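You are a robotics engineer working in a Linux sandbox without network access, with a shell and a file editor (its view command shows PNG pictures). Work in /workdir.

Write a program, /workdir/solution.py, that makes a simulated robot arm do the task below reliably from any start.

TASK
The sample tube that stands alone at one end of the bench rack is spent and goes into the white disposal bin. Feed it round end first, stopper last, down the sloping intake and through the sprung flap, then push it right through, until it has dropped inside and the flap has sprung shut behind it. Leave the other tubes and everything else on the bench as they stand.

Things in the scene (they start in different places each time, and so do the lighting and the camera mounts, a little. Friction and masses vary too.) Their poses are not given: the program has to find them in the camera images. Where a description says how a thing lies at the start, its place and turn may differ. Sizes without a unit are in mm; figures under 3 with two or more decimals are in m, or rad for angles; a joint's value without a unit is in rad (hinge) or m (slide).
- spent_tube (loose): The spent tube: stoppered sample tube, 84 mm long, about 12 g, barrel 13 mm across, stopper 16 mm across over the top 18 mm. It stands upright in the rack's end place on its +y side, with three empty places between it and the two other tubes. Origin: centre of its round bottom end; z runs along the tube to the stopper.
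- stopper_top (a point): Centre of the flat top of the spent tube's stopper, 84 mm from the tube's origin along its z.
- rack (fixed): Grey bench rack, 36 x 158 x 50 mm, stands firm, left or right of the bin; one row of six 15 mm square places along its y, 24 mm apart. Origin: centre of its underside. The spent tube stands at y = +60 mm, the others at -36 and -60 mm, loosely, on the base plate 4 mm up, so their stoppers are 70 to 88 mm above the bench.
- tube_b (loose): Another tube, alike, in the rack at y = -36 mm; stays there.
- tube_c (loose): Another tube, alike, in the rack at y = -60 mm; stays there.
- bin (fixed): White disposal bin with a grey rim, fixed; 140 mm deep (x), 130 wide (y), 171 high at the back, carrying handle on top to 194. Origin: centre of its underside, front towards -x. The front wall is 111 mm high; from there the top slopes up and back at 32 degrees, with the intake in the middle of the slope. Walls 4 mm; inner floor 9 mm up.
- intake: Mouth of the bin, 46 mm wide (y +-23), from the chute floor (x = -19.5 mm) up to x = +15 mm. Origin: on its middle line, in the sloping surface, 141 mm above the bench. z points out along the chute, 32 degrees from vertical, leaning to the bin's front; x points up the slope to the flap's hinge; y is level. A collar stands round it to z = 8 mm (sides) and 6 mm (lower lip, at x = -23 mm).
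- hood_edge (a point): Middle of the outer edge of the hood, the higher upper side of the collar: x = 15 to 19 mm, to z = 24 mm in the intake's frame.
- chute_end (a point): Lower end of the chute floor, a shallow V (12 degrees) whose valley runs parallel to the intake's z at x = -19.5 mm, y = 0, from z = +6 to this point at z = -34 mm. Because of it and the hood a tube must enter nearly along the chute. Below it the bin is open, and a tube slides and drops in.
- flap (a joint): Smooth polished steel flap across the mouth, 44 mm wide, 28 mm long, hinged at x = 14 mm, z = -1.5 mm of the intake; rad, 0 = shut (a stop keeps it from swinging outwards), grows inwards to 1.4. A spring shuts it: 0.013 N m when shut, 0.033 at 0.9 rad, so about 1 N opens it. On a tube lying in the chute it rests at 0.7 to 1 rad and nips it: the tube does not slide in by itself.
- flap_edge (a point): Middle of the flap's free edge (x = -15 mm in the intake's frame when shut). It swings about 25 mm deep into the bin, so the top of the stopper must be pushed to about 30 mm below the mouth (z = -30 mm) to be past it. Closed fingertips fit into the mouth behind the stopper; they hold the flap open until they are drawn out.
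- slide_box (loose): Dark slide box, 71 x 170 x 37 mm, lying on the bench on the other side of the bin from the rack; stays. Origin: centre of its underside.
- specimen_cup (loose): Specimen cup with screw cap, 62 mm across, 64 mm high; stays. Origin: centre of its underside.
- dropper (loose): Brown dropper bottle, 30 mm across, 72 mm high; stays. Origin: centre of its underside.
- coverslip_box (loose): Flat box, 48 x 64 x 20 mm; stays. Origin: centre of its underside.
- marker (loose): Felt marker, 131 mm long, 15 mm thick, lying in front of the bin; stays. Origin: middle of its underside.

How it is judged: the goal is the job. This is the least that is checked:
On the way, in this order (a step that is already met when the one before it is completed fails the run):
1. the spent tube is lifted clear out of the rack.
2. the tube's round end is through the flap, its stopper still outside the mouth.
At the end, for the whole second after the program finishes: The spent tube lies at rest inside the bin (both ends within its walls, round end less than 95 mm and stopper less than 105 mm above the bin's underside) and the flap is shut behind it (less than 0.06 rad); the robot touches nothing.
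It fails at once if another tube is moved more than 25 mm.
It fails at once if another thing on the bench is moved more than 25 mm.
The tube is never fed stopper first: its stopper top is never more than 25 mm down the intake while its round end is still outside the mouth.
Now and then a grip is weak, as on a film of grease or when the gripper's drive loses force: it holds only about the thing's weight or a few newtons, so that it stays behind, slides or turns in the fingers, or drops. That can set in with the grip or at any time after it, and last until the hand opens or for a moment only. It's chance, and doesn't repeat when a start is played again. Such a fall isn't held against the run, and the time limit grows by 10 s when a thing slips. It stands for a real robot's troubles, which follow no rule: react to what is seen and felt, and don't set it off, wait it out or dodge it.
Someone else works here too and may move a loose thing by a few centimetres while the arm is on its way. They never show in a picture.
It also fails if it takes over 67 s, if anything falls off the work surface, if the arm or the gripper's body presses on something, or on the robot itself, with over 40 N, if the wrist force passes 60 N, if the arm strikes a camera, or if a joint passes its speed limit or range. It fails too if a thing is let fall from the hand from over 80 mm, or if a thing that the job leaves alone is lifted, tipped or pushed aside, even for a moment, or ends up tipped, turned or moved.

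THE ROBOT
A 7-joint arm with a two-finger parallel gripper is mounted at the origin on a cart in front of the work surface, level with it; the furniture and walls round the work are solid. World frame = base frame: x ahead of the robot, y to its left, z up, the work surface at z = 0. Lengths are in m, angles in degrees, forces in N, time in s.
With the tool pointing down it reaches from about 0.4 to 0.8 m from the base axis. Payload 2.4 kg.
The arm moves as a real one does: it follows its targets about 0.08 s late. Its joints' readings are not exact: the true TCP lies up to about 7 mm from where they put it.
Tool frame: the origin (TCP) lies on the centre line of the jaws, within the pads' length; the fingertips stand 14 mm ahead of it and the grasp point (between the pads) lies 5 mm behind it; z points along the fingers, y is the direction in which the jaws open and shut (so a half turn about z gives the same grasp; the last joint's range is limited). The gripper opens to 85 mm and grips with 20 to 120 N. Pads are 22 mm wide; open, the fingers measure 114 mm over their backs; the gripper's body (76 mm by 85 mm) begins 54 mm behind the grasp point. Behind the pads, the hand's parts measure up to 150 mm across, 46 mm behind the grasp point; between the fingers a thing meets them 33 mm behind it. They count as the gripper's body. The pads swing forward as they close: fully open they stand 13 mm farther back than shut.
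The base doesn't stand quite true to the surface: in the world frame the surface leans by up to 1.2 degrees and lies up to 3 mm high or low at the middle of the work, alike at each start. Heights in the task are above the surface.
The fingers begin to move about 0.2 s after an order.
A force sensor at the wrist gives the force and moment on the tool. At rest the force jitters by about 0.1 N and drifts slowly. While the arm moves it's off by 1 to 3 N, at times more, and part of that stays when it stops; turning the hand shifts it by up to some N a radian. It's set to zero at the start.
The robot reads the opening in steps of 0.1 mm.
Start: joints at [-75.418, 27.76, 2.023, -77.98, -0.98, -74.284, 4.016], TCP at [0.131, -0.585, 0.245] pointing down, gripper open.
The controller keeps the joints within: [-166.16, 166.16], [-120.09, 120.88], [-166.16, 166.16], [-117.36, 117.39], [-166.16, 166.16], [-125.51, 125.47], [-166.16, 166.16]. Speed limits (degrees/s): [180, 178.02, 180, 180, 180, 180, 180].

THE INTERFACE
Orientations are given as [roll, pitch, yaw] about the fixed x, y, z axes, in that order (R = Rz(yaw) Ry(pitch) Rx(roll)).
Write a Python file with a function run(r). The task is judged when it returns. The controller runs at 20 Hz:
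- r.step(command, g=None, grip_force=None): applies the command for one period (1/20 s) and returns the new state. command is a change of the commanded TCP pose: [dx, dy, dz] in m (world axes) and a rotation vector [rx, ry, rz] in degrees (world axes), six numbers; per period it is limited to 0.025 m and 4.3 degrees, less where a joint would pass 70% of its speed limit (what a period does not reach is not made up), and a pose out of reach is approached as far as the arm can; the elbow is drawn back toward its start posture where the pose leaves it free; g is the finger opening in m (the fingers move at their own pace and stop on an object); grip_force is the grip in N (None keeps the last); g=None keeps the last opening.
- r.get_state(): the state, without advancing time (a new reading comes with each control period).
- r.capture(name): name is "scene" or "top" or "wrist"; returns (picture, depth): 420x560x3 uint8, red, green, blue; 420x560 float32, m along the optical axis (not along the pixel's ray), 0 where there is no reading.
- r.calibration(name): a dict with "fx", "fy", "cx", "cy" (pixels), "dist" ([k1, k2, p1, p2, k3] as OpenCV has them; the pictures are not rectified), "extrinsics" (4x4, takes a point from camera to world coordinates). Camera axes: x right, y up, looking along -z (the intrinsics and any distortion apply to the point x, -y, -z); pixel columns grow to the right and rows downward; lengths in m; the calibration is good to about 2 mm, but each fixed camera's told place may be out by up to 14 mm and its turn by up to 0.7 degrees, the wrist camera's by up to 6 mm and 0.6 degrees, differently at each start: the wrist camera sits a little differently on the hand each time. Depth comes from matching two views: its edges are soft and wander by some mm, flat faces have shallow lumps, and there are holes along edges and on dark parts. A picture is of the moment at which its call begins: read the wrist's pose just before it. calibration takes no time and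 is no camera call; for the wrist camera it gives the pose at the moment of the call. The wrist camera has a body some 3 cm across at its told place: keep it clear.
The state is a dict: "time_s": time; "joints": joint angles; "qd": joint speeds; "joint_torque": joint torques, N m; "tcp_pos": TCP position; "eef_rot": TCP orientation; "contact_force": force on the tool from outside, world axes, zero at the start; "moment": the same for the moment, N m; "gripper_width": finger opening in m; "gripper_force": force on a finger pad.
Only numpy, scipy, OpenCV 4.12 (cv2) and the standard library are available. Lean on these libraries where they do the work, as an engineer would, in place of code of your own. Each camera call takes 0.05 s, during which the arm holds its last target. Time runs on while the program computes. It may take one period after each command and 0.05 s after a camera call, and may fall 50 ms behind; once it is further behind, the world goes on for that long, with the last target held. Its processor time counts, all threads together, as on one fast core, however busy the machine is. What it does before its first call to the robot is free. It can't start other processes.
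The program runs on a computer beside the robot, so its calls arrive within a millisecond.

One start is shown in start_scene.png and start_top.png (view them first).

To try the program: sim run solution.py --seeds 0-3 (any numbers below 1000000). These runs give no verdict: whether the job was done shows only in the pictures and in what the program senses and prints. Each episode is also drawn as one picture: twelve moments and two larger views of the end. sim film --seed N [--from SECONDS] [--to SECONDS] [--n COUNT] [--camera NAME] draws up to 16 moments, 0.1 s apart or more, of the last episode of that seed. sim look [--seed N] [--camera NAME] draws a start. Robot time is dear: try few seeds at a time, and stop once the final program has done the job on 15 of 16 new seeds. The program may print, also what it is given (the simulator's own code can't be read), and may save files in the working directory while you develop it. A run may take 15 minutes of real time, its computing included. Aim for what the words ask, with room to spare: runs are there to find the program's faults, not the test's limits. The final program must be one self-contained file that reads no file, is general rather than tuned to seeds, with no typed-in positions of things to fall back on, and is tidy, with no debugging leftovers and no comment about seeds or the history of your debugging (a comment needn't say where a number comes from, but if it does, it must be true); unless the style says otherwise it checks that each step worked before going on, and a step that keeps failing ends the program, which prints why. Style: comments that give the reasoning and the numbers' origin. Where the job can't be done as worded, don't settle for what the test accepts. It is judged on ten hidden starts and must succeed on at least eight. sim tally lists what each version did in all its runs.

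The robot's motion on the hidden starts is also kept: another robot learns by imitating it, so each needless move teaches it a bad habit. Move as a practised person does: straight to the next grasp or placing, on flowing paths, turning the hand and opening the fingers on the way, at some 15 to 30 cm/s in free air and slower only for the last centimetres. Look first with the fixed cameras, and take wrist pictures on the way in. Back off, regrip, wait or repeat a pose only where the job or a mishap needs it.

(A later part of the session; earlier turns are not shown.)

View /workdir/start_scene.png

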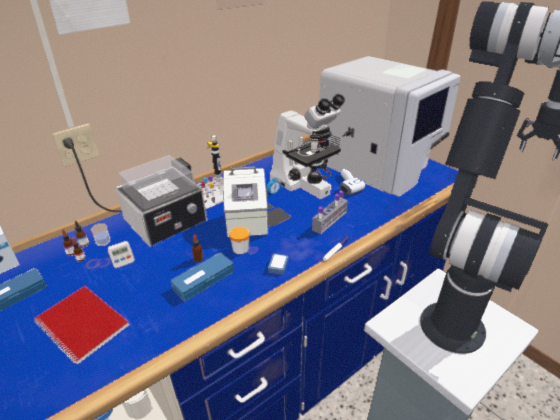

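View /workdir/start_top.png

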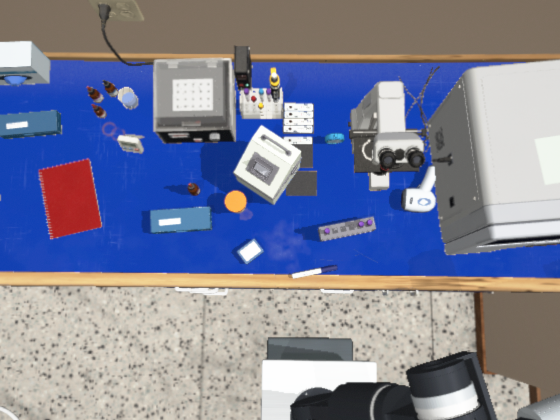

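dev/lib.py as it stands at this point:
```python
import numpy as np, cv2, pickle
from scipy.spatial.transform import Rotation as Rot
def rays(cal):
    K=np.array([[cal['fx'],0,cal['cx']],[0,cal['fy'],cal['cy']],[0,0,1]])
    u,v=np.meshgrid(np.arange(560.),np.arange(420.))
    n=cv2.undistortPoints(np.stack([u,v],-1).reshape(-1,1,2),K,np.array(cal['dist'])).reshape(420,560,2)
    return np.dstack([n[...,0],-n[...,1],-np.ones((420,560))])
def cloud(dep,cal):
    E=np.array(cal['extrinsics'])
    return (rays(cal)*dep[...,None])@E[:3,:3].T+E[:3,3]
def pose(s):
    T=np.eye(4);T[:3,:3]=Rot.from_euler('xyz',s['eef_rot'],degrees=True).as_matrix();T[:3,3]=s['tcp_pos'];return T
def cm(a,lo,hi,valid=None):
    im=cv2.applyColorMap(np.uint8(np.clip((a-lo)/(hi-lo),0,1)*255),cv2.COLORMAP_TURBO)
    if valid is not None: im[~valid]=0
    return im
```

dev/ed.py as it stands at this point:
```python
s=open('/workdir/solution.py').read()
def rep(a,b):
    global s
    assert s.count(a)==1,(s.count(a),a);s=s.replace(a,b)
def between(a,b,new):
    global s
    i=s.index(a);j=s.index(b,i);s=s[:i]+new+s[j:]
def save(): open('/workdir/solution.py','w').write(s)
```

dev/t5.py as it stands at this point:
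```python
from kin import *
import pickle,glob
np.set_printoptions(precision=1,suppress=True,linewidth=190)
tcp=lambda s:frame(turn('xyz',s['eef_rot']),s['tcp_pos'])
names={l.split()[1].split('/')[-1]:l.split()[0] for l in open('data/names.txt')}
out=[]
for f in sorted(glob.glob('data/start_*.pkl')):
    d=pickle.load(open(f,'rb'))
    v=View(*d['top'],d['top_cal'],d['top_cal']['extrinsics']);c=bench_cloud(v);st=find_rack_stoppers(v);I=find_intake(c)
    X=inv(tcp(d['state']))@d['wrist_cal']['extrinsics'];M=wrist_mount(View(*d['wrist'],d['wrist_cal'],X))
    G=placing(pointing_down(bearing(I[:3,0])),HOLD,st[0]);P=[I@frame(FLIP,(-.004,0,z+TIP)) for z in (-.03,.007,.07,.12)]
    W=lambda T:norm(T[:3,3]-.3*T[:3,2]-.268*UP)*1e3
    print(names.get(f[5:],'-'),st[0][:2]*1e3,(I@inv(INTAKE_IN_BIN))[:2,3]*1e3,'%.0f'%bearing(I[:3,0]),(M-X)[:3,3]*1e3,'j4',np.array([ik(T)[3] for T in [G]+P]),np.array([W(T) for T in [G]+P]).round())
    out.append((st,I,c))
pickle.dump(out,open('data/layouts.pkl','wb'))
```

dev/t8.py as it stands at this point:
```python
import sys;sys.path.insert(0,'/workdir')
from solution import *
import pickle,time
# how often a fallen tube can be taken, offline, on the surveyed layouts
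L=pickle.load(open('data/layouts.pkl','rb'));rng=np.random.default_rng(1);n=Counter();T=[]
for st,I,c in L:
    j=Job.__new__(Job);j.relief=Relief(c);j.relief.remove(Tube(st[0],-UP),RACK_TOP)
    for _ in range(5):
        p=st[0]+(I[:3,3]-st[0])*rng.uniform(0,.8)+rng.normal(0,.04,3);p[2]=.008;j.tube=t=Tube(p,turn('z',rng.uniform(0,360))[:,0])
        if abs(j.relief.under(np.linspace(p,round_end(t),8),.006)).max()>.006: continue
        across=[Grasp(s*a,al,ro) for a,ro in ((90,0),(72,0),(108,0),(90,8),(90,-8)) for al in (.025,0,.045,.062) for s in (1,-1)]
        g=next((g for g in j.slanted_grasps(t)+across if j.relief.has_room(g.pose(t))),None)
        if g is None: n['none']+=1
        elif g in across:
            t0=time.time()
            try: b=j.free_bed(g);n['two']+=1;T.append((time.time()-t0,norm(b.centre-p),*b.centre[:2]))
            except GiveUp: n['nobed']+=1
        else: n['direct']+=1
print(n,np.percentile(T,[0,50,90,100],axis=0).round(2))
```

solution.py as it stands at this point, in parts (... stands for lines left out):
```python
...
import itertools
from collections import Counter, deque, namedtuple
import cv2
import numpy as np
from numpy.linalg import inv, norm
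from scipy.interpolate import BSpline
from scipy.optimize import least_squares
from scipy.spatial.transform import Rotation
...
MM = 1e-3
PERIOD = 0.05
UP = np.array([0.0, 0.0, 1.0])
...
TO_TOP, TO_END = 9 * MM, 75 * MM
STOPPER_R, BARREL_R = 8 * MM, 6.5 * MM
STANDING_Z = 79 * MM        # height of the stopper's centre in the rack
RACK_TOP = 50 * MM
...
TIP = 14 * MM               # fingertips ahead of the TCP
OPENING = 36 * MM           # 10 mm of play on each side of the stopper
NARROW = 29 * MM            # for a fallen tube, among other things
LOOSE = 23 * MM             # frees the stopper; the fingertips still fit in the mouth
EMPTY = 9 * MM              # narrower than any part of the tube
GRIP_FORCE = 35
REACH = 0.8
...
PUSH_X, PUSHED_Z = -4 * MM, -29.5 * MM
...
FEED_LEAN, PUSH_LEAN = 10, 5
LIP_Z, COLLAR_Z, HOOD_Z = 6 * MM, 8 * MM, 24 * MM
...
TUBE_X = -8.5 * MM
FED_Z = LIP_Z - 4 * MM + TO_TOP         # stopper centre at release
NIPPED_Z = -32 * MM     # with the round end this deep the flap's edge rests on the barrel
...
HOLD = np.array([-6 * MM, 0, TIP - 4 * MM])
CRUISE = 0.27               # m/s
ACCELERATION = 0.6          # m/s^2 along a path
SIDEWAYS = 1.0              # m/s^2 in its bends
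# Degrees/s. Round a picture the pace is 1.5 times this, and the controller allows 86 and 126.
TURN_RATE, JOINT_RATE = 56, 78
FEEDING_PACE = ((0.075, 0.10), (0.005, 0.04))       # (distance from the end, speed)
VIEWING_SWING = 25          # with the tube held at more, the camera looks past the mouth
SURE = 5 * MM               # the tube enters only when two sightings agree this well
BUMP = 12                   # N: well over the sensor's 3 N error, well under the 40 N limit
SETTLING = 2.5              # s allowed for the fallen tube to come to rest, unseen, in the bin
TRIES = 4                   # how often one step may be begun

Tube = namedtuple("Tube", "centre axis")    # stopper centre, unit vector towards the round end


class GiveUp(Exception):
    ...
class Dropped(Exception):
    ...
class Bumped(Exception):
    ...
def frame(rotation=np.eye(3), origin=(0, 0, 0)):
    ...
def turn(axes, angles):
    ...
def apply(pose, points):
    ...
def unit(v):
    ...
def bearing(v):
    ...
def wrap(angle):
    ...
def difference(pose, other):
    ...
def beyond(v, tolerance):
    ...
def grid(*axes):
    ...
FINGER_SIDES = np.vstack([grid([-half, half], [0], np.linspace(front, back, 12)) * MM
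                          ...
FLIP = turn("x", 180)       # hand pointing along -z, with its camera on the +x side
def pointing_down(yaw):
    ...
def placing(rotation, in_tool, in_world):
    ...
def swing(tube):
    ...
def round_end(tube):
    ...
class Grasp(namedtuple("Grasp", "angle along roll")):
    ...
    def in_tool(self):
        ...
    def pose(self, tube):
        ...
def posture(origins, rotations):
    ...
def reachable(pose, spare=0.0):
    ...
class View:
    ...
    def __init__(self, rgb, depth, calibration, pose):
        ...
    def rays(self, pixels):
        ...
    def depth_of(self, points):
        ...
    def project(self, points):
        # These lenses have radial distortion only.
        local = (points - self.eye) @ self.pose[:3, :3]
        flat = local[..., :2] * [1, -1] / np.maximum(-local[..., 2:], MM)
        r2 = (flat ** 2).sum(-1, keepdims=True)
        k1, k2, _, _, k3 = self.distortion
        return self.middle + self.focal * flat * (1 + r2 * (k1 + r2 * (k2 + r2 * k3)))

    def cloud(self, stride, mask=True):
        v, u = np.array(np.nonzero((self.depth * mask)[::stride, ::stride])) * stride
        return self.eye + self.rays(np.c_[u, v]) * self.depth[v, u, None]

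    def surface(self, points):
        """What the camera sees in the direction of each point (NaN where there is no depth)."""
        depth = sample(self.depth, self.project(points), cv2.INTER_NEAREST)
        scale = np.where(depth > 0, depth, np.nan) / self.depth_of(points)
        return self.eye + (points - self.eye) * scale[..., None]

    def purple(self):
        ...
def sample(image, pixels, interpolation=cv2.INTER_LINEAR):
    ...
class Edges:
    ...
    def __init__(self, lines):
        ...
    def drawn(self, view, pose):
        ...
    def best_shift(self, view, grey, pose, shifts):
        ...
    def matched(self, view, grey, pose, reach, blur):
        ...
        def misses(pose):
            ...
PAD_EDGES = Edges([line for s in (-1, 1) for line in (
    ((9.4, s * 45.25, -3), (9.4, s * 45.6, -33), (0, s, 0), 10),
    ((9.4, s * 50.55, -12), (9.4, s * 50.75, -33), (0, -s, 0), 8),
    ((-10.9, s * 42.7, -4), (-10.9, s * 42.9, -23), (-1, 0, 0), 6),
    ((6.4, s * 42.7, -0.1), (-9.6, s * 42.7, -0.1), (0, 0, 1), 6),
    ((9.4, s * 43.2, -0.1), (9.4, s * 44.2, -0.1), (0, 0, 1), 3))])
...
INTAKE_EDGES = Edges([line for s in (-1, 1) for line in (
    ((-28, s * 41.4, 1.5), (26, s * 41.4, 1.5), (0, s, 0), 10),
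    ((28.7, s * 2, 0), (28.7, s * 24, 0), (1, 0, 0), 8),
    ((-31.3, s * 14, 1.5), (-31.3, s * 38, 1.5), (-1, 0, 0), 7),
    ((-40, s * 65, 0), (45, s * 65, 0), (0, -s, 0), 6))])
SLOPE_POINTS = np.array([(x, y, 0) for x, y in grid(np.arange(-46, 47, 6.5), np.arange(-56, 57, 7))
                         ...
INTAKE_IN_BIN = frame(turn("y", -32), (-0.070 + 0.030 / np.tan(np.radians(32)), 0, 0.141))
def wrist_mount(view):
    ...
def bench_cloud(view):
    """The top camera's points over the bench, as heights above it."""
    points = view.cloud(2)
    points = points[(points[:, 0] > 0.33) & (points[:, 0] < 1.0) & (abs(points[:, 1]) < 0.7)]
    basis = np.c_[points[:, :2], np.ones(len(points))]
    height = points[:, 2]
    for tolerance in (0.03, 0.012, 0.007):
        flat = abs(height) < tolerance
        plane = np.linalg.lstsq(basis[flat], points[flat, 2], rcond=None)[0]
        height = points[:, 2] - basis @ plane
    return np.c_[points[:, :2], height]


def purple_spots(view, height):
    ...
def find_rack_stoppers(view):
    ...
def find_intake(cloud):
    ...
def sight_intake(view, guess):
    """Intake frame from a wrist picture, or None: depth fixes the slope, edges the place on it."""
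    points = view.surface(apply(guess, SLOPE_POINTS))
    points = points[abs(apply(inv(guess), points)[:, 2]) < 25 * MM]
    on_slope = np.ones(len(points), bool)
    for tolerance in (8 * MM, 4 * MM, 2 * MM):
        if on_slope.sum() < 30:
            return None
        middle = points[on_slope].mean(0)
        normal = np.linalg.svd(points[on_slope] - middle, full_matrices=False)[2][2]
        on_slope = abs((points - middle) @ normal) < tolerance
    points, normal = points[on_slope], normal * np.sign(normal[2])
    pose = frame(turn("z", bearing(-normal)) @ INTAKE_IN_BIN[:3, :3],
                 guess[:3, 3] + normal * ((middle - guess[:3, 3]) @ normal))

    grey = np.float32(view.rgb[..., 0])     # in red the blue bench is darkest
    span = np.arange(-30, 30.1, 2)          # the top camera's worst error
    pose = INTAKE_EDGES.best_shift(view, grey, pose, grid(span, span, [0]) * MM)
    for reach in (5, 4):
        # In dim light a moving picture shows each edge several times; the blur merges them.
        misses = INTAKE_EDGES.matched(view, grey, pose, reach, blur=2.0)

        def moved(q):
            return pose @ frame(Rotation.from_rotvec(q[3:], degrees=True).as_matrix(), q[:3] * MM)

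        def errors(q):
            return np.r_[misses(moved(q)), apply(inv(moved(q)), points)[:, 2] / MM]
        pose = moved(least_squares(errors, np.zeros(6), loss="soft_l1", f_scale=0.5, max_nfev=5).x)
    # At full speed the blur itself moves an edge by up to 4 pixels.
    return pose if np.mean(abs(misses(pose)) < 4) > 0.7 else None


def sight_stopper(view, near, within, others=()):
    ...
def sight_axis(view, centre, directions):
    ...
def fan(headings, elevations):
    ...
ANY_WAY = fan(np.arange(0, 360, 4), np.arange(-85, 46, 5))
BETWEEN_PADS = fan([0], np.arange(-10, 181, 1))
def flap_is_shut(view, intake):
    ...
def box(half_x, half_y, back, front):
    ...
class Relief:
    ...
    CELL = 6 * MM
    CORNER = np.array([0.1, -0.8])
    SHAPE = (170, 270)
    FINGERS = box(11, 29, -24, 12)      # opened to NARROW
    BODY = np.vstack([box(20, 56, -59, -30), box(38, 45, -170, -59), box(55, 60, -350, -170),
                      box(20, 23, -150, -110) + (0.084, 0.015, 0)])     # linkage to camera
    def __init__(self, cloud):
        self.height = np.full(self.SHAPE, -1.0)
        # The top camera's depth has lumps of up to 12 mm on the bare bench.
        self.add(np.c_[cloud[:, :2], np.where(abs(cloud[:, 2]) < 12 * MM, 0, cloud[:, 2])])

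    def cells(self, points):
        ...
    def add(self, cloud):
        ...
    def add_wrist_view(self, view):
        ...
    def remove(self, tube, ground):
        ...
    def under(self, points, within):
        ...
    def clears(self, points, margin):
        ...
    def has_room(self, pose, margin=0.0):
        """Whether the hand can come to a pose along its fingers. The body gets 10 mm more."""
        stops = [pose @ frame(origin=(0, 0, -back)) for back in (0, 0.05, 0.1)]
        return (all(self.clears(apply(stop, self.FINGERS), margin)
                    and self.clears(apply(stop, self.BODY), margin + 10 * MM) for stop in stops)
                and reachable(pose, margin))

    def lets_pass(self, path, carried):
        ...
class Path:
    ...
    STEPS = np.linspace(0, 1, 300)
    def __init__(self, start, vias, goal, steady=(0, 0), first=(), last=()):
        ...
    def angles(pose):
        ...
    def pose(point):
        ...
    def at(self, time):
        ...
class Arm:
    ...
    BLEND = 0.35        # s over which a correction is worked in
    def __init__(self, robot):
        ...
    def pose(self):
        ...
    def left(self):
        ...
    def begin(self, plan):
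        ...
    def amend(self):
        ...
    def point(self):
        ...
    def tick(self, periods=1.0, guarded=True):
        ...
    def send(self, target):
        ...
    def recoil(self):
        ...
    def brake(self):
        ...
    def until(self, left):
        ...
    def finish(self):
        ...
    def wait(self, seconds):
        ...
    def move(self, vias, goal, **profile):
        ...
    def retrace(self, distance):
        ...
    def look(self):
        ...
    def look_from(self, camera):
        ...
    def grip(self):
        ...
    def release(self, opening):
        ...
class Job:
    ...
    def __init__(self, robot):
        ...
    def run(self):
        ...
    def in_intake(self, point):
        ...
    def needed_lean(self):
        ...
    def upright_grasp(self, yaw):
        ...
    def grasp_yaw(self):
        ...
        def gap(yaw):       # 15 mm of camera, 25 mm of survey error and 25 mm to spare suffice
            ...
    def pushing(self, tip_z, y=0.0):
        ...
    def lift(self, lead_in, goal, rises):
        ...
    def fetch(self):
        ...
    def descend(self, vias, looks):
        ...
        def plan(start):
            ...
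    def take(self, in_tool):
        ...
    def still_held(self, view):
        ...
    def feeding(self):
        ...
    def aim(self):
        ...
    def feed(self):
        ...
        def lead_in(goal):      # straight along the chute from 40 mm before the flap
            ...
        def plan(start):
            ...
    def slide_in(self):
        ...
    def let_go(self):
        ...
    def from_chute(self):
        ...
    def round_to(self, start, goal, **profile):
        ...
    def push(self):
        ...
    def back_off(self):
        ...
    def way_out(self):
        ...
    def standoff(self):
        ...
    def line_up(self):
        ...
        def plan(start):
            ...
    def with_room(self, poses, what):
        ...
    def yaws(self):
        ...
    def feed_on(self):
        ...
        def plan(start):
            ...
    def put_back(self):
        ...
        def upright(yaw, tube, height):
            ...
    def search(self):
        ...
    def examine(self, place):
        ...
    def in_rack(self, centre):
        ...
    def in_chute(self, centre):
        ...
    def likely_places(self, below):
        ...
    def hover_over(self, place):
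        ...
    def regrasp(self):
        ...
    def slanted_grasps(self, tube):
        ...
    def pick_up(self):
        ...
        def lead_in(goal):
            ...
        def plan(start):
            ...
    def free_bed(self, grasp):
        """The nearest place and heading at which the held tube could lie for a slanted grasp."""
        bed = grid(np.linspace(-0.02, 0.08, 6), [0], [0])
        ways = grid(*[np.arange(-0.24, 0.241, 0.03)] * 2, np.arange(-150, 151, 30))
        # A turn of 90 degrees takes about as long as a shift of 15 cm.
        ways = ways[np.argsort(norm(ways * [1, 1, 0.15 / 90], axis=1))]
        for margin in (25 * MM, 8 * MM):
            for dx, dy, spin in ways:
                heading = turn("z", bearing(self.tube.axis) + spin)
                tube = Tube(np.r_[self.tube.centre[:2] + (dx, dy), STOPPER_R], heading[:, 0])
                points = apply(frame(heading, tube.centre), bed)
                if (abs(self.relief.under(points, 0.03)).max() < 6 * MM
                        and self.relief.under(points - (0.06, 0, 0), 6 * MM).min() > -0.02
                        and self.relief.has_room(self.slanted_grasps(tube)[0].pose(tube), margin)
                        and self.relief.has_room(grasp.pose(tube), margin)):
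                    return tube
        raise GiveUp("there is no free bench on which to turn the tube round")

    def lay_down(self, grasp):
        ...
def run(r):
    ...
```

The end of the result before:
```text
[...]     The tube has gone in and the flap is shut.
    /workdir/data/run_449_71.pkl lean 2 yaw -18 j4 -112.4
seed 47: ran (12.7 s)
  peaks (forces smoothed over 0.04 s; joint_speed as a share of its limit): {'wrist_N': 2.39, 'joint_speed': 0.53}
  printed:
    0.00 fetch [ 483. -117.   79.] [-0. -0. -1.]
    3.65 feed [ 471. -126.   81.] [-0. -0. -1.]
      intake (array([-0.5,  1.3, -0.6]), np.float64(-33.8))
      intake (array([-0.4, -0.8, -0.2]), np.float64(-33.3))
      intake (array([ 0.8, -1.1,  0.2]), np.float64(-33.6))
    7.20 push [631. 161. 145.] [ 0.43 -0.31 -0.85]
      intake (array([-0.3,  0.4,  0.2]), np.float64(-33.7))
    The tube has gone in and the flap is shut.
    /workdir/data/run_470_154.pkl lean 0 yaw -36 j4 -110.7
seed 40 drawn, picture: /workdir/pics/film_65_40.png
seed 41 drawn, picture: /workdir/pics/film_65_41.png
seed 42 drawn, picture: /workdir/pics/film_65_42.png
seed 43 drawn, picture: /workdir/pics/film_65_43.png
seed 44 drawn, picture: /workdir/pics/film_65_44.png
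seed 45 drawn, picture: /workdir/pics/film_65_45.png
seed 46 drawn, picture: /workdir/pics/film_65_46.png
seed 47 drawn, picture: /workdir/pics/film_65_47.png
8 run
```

```bash
cd /workdir; cat > dev/t9.py <<'E'
import sys;sys.path.insert(0,'/workdir')
from solution import *
from lib import cm
import pickle,time
L=pickle.load(open('data/layouts.pkl','rb'))
ims=[]
for k in (0,5,12,20):
    r=Relief(L[k][2]);ims.append(cv2.resize(cm(r.height,-.02,.08,r.height>-1)[::-1,::-1][20:140,40:200],None,fx=4,fy=4,interpolation=0))
cv2.imwrite('pics/d.png',np.vstack([np.hstack(ims[:2]),np.hstack(ims[2:])]))
for x in (.42,.46,.5,.55,.62):
    print(x,''.join('#' if reachable(Grasp(50,0,0).pose(Tube(np.array([x,0,.008]),turn('z',h)[:,0]))) else '.' for h in range(-180,180,10)),
     ''.join('#' if reachable(Grasp(90,0.025,0).pose(Tube(np.array([x,0,.008]),turn('z',h)[:,0]))) else '.' for h in range(-180,180,10)))
E
python3 dev/t9.py
```

View /workdir/pics/d.png

```text
0.42 ........#..................##....... ....................................
0.46 .......###................####...... ......#########################.....
0.5 ......#####..............######..... ...###############################..
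0.55 .....#######...........#########.... ...###############################..
0.62 .....#########.......###########.... ...###############################..
```

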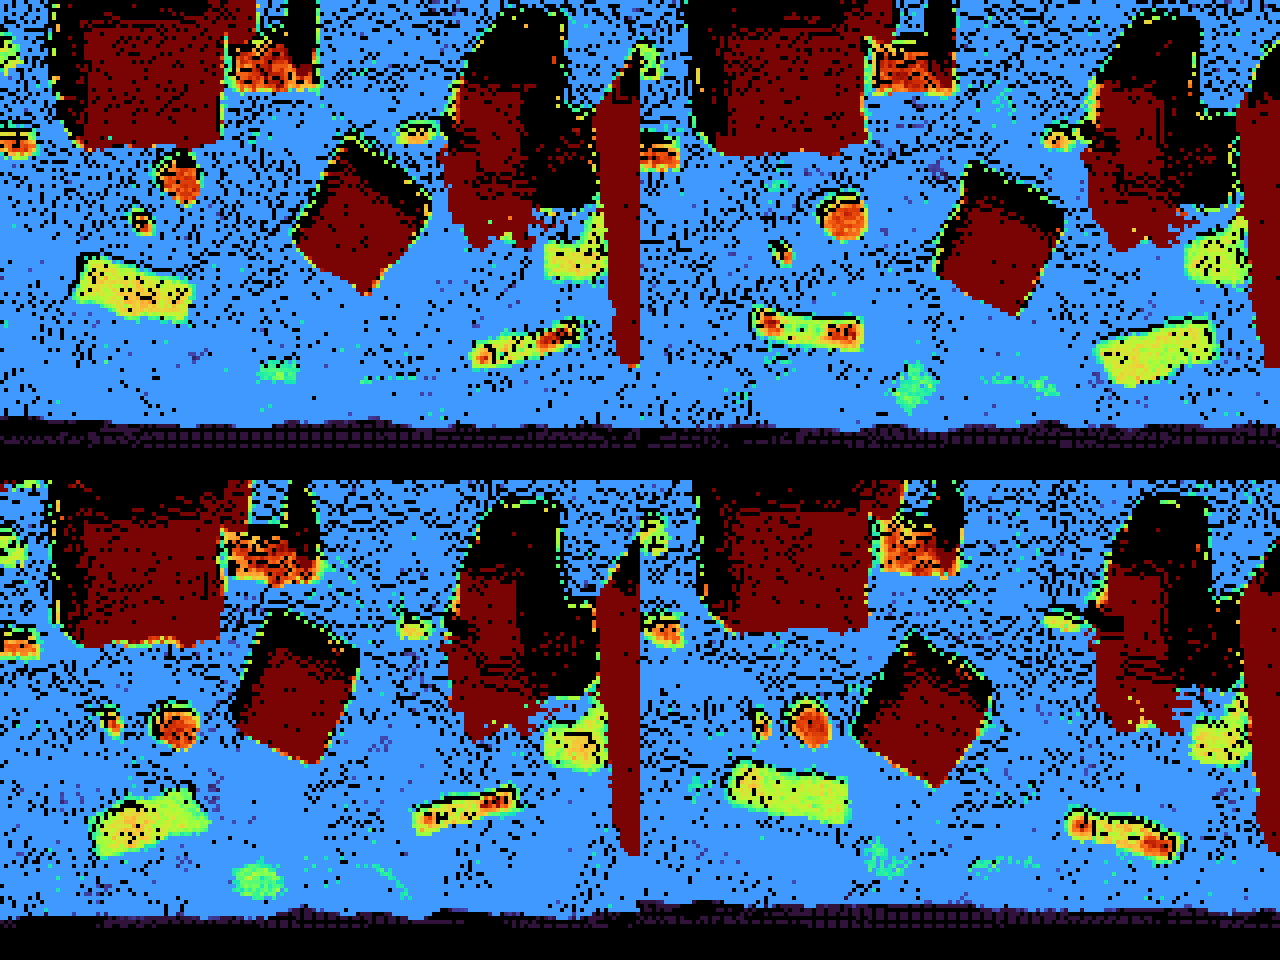

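```bash
cd /workdir; cat > dev/edit9.py <<'E'
from ed import *
rep('''    points = view.cloud(2)
''','''    points = view.cloud(2, smooth=True)
''')
between('    def cloud(self, stride','    def surface(self','''    def cloud(self, stride, mask=True):
        depth = cv2.medianBlur(self.depth, 5) * mask        # the median removes specks
        v, u = np.array(np.nonzero(depth[::stride, ::stride])) * stride
        return self.eye + self.rays(np.c_[u, v]) * depth[v, u, None]

''')
rep("view.cloud(2, smooth=True)","view.cloud(2)")
rep("np.arange(-150, 151, 30))","np.arange(-180, 180, 15))")
rep('''            for dx, dy, spin in ways:
                heading = turn("z", bearing(self.tube.axis) + spin)
                tube = Tube(np.r_[self.tube.centre[:2] + (dx, dy), STOPPER_R], heading[:, 0])
                points = apply(frame(heading, tube.centre), bed)
                if (abs(self.relief.under(points, 0.03)).max() < 6 * MM
                        and self.relief.under(points - (0.06, 0, 0), 6 * MM).min() > -0.02
                        and self.relief.has_room(self.slanted_grasps(tube)[0].pose(tube), margin)
                        and self.relief.has_room(grasp.pose(tube), margin)):
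                    return tube
''','''            for tube in map(Tube, centres[free], axes[free]):
                if (any(self.relief.has_room(slanted.pose(tube), margin)
                        for slanted in self.slanted_grasps(tube)[:2])
                        and self.relief.has_room(grasp.pose(tube), margin)):
                    return tube
''')
rep("        bed = grid(np.linspace(-0.02, 0.08, 6), [0], [0])\n","")
rep('''        for margin in (25 * MM, 8 * MM):
''','''        centres = np.c_[self.tube.centre[:2] + ways[:, :2], np.full(len(ways), STOPPER_R)]
        axes = Rotation.from_euler("z", bearing(self.tube.axis) + ways[:, 2], True).apply([1, 0, 0])
        # A slanted hand reaches a tube only if it lies roughly across the line of the arm.
        free = abs(np.sum(axes * unit(centres), axis=1)) < 0.6
        for points in (centres + along * axes for along in np.linspace(-0.01, 0.07, 5)):
            free &= abs(self.relief.under(points, 0.024)) < 6 * MM
            free &= self.relief.under(points - (0.06, 0, 0), 6 * MM) > -0.02    # not at the edge
        for margin in (18 * MM, 6 * MM):
''')
rep('''        return (all(self.clears(apply(stop, self.FINGERS), margin)
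                    and self.clears(apply(stop, self.BODY), margin + 10 * MM) for stop in stops)
''','''        return (all(self.clears(apply(stop, self.FINGERS), margin)
                    and self.clears(apply(stop, self.BODY), margin + 8 * MM) for stop in stops)
''')
rep("The body gets 10 mm more","The body gets 8 mm more")
save()
E
cd dev; python3 edit9.py; cd ..; python3 dev/t5.py | cut -c1-60; python3 dev/t8.py; python3 dev/t9.py >/dev/null
```

View /workdir/pics/d.png

```text
- [ 467.8 -142.8] [647.   42.6] -36 [ 3.8 -2.5  1.9] j4 [-10
- [462.2 -76.8] [570.1 143.1] -18 [ 0.1 -0.6  2.3] j4 [-109.
- [ 480.8 -132.6] [636.  152.9] -10 [3.  3.7 1. ] j4 [-104.6
- [ 467.1 -121. ] [602.3  82.3] -29 [ 5.1 -1.  -1.3] j4 [-10
- [460.2 -26.1] [615.7 198.9] -34 [-0.2 -0.6 -5.3] j4 [-111.
- [507.5 379.8] [610.7  45.9] -29 [ 0.6 -2.3  4.3] j4 [ -80.
- [478.2 -75.1] [641.5 190.2] -33 [0.8 1.3 1.3] j4 [-107.2  
- [524.4 401.5] [659.8 121. ] -31 [-3.6 -1.7 -2.5] j4 [ -74.
19: [449.8 485.7] [583.2 205.7] -38 [ 2.   3.  -1.1] j4 [ -7
12: [483.4 -43.3] [599.6 208.6] -34 [-1.7  0.1  3.8] j4 [-10
16: [ 401.4 -181.7] [607.6  27.8] -27 [3.5 0.8 3.4] j4 [-114
26: [473.8 420.1] [567.8  80.7] -15 [4.9 1.  1.8] j4 [ -80.4
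25: [485.8 -56. ] [663.4 134.2] -25 [3.4 3.3 0.2] j4 [-106.3
22: [457.2 489.5] [592.1 125.8] -15 [ 3.1 -1.2 -2.4] j4 [ -7
18: [521.2 436. ] [624.1 139.2] -41 [ 3.7 -1.1  4.6] j4 [ -7
11: [531.1 397.4] [637.6  65.1] -38 [ 5.6 -1.9 -1.8] j4 [ -7
24: [ 458.  -145.1] [575.1  63.2] -22 [-3.7  4.2 -2.6] j4 [-
9: [534.8 456.2] [692.1 105.9] -17 [ 0.6 -2.8  1.3] j4 [ -64
27: [497.6 -13.2] [665.6 176.4] -27 [ 0.5 -3.9 -2.5] j4 [-10
21: [532.6 480. ] [650.7 155.9] -37 [-1.4 -0.4  1.4] j4 [-61
23: [476.6 -88.3] [628.4 151.6] -33 [ 1.5 -0.8  5.1] j4 [-10
31: [544.6 -50. ] [690.4 144.3] -22 [-2.7 -4.4 -0.6] j4 [ -9
14: [520.7 446.2] [673.3 114. ] -14 [ 3.2 -1.8  1.1] j4 [ -6
20: [446.6 398.2] [585.4  90.9] -26 [ 0.2 -0.7  2. ] j4 [ -8
15: [456.6 349.3] [584.4  71.5] -34 [-0.7  5.2  4. ] j4 [ -9
30: [555.2 424. ] [645.8  92.2] -23 [ 4.4 -0.6 -2.6] j4 [ -6
29: [ 471.1 -106.2] [631.4 126.6] -28 [ 4.1 -1.1  2.8] j4 [-
13: [517.8   1.6] [658.3 247.1] -30 [ 0.6 -3.3  2.4] j4 [-10
17: [488.6 415.8] [649.2  65.6] -29 [-3.4  0.9  3.3] j4 [ -7
28: [433.5 -68.2] [632.2 193.5] -39 [-1.8  2.4 -2.8] j4 [-11
8: [529.  347.1] [622.7  73.6] -15 [1.9 2.  0.6] j4 [ -80.3 
10: [ 449.7 -132.5] [653.   54.8] -32 [ 4.4  3.4 -3.4] j4 [-
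Counter({'two': 46, 'none': 16, 'nobed': 8, 'direct': 7}) [[ 0.02  0.03  0.42 -0.21]
 [ 0.23  0.09  0.5   0.09]
 [ 0.52  0.24  0.59  0.5 ]
 [ 0.7   0.34  0.76  0.57]]
```

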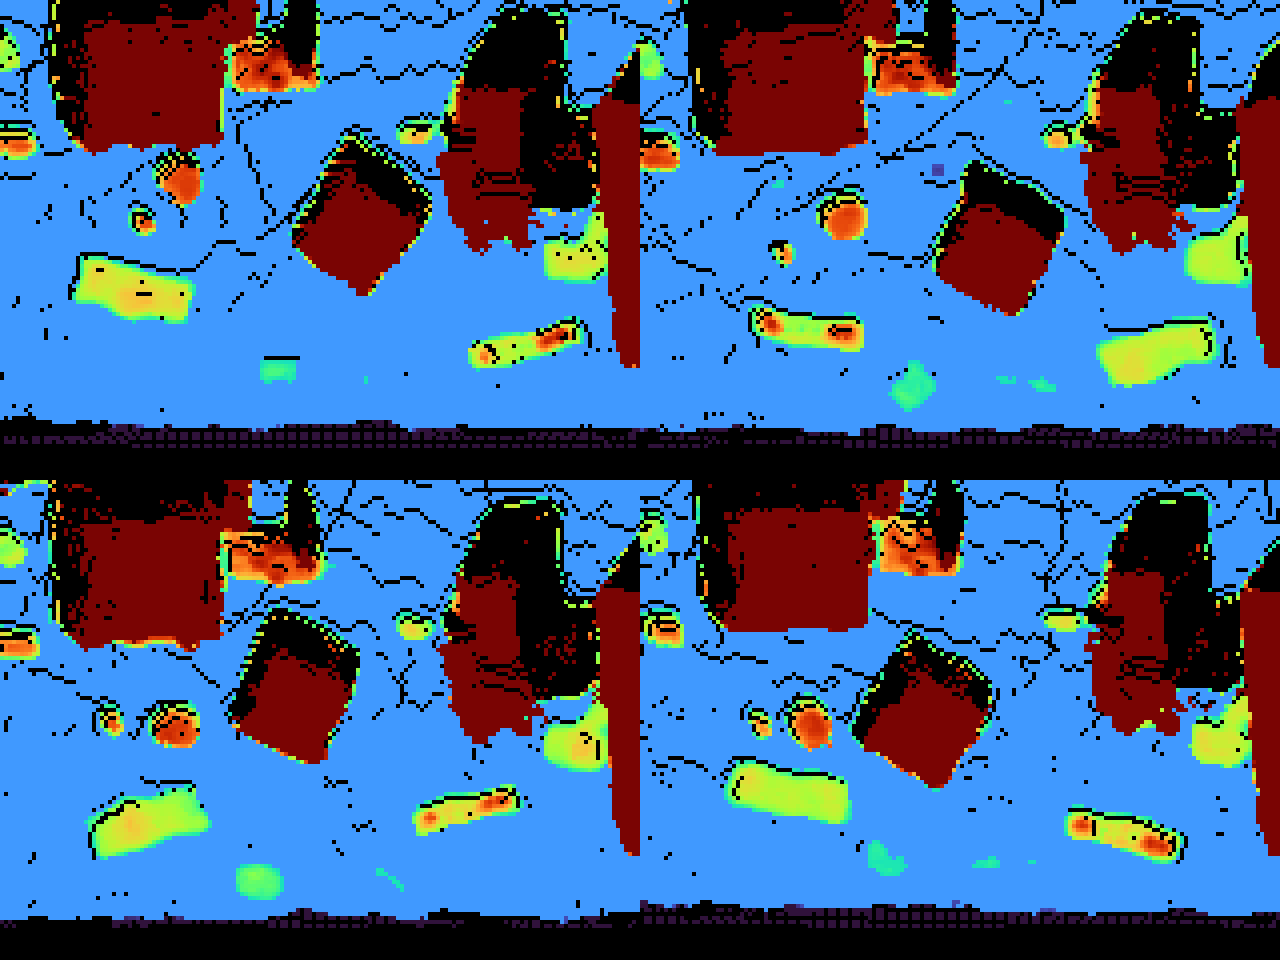

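```bash
cd /workdir; cat > dev/edit10.py <<'E'
from ed import *
rep("lumps of up to 12 mm on the bare bench","lumps of about 9 mm on the bare bench")
rep("abs(cloud[:, 2]) < 12 * MM, 0","abs(cloud[:, 2]) < 10 * MM, 0")
rep("span = np.arange(-30, 30.1, 2)          # the top camera's worst error","span = np.arange(-45, 45.1, 2.5)        # half as much again as the top camera's worst error")
rep("SETTLING = 2.5              # s allowed for the fallen tube to come to rest, unseen, in the bin","SETTLING = 2.2              # s; twice what a dropped tube was seen to need to come to rest")
save()
E
cd dev; python3 edit10.py; cd ..; cat > dev/t10.py <<'E'
import sys;sys.path.insert(0,'/workdir')
from solution import *
from scipy.spatial import cKDTree
import pickle
np.set_printoptions(precision=0,suppress=True,linewidth=190)
tcp=lambda s:frame(turn('xyz',s['eef_rot']),s['tcp_pos'])
im=np.full((260*2,1500,3),255,np.uint8)
for k,f in enumerate(sys.argv[1:]):
    d=pickle.load(open(f,'rb'));C=[]
    for n,s,(rgb,dep),cal in d['shots']:
        if n=='top' and s['time_s']<1:
            v=View(rgb,dep,cal,cal['extrinsics']);c=bench_cloud(v);e=(d['intake'][:3,3]-find_intake(c)[:3,3])*[1,1,0];C.append(c+e)
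        if n=='wrist' and 1<s['time_s']:
            v=View(rgb,dep,cal,tcp(s)@d['mount']);C.append(v.cloud(3,cv2.dilate(np.uint8((dep>0)&(dep<.23)),np.ones((9,9)))==0))
    C=np.vstack(C);C=C[(C[:,2]>.15)&(C[:,0]>.38)&(norm(C[:,:2]-d['intake'][:2,3],axis=1)>.125)]
    # fill downwards, as columns
    C=np.vstack([C*[1,1,h] for h in (1,.9,.8,.7,.6,.5)]);t=cKDTree(C);H=[tcp(l[0]) for l in d['log']]
    cam=np.array([(h@d['mount'])[:3,3] for h in H]);dc=t.query(cam)[0];i=dc.argmin()
    da=np.array([t.query(apply(h,[(0,0,-z) for z in (.06,.12,.18,.24,.3)]))[0].min() for h in H]);j=da.argmin()
    print(f,'cam %.0f at'%(dc[i]*1e3),cam[i]*1e3,'axis %.0f at'%(da[j]*1e3),H[j][:3,3]*1e3)
    if k<2:
        T=np.array([l[0]['time_s'] for l in d['log']]);P=np.array([h[:3,3] for h in H]);V=norm(np.diff(P,axis=0),axis=1)/np.diff(T)
        for y in (0,.1,.2,.3): cv2.line(im,(0,int(250+260*k-y*750)),(1500,int(250+260*k-y*750)),(200,200,200))
        cv2.polylines(im,[np.int32(np.c_[T[1:]*100,250+260*k-V*750])],False,(200,0,0),2)
        cv2.polylines(im,[np.int32(np.c_[T*100,250+260*k-np.array([l[0]['gripper_width'] for l in d['log']])*2000])],False,(0,150,0),1)
cv2.imwrite('pics/d.png',im)
E
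python3 dev/t10.py data/run_{470_154,435_244,468_35,501_106,449_71,445_114,463_228,468_67,410_57,472_56,492_144}.pkl
```

View /workdir/pics/d.png

```text
data/run_470_154.pkl cam 65 at [ 555. -116.  368.] axis 136 at [487. -93. 221.]
data/run_435_244.pkl cam 149 at [ 320. -286.  380.] axis 199 at [ 267. -276.  246.]
data/run_468_35.pkl cam 59 at [ 430. -305.  354.] axis 111 at [ 475. -172.   88.]
data/run_501_106.pkl cam 64 at [ 559. -135.  346.] axis 123 at [510. -87. 152.]
data/run_449_71.pkl cam 64 at [ 400. -308.  371.] axis 145 at [ 334. -252.  245.]
data/run_445_114.pkl cam 64 at [ 407. -302.  371.] axis 151 at [ 333. -251.  245.]
data/run_463_228.pkl cam 118 at [ 345. -303.  369.] axis 179 at [ 298. -262.  246.]
data/run_468_67.pkl cam 73 at [ 393. -312.  368.] axis 147 at [ 328. -263.  245.]
data/run_410_57.pkl cam 55 at [ 413. -305.  357.] axis 140 at [ 366. -214.  232.]
data/run_472_56.pkl cam 70 at [ 415. -294.  357.] axis 104 at [ 478. -164.   89.]
data/run_492_144.pkl cam 42 at [ 583. -177.  257.] axis 126 at [ 503. -121.  217.]
```

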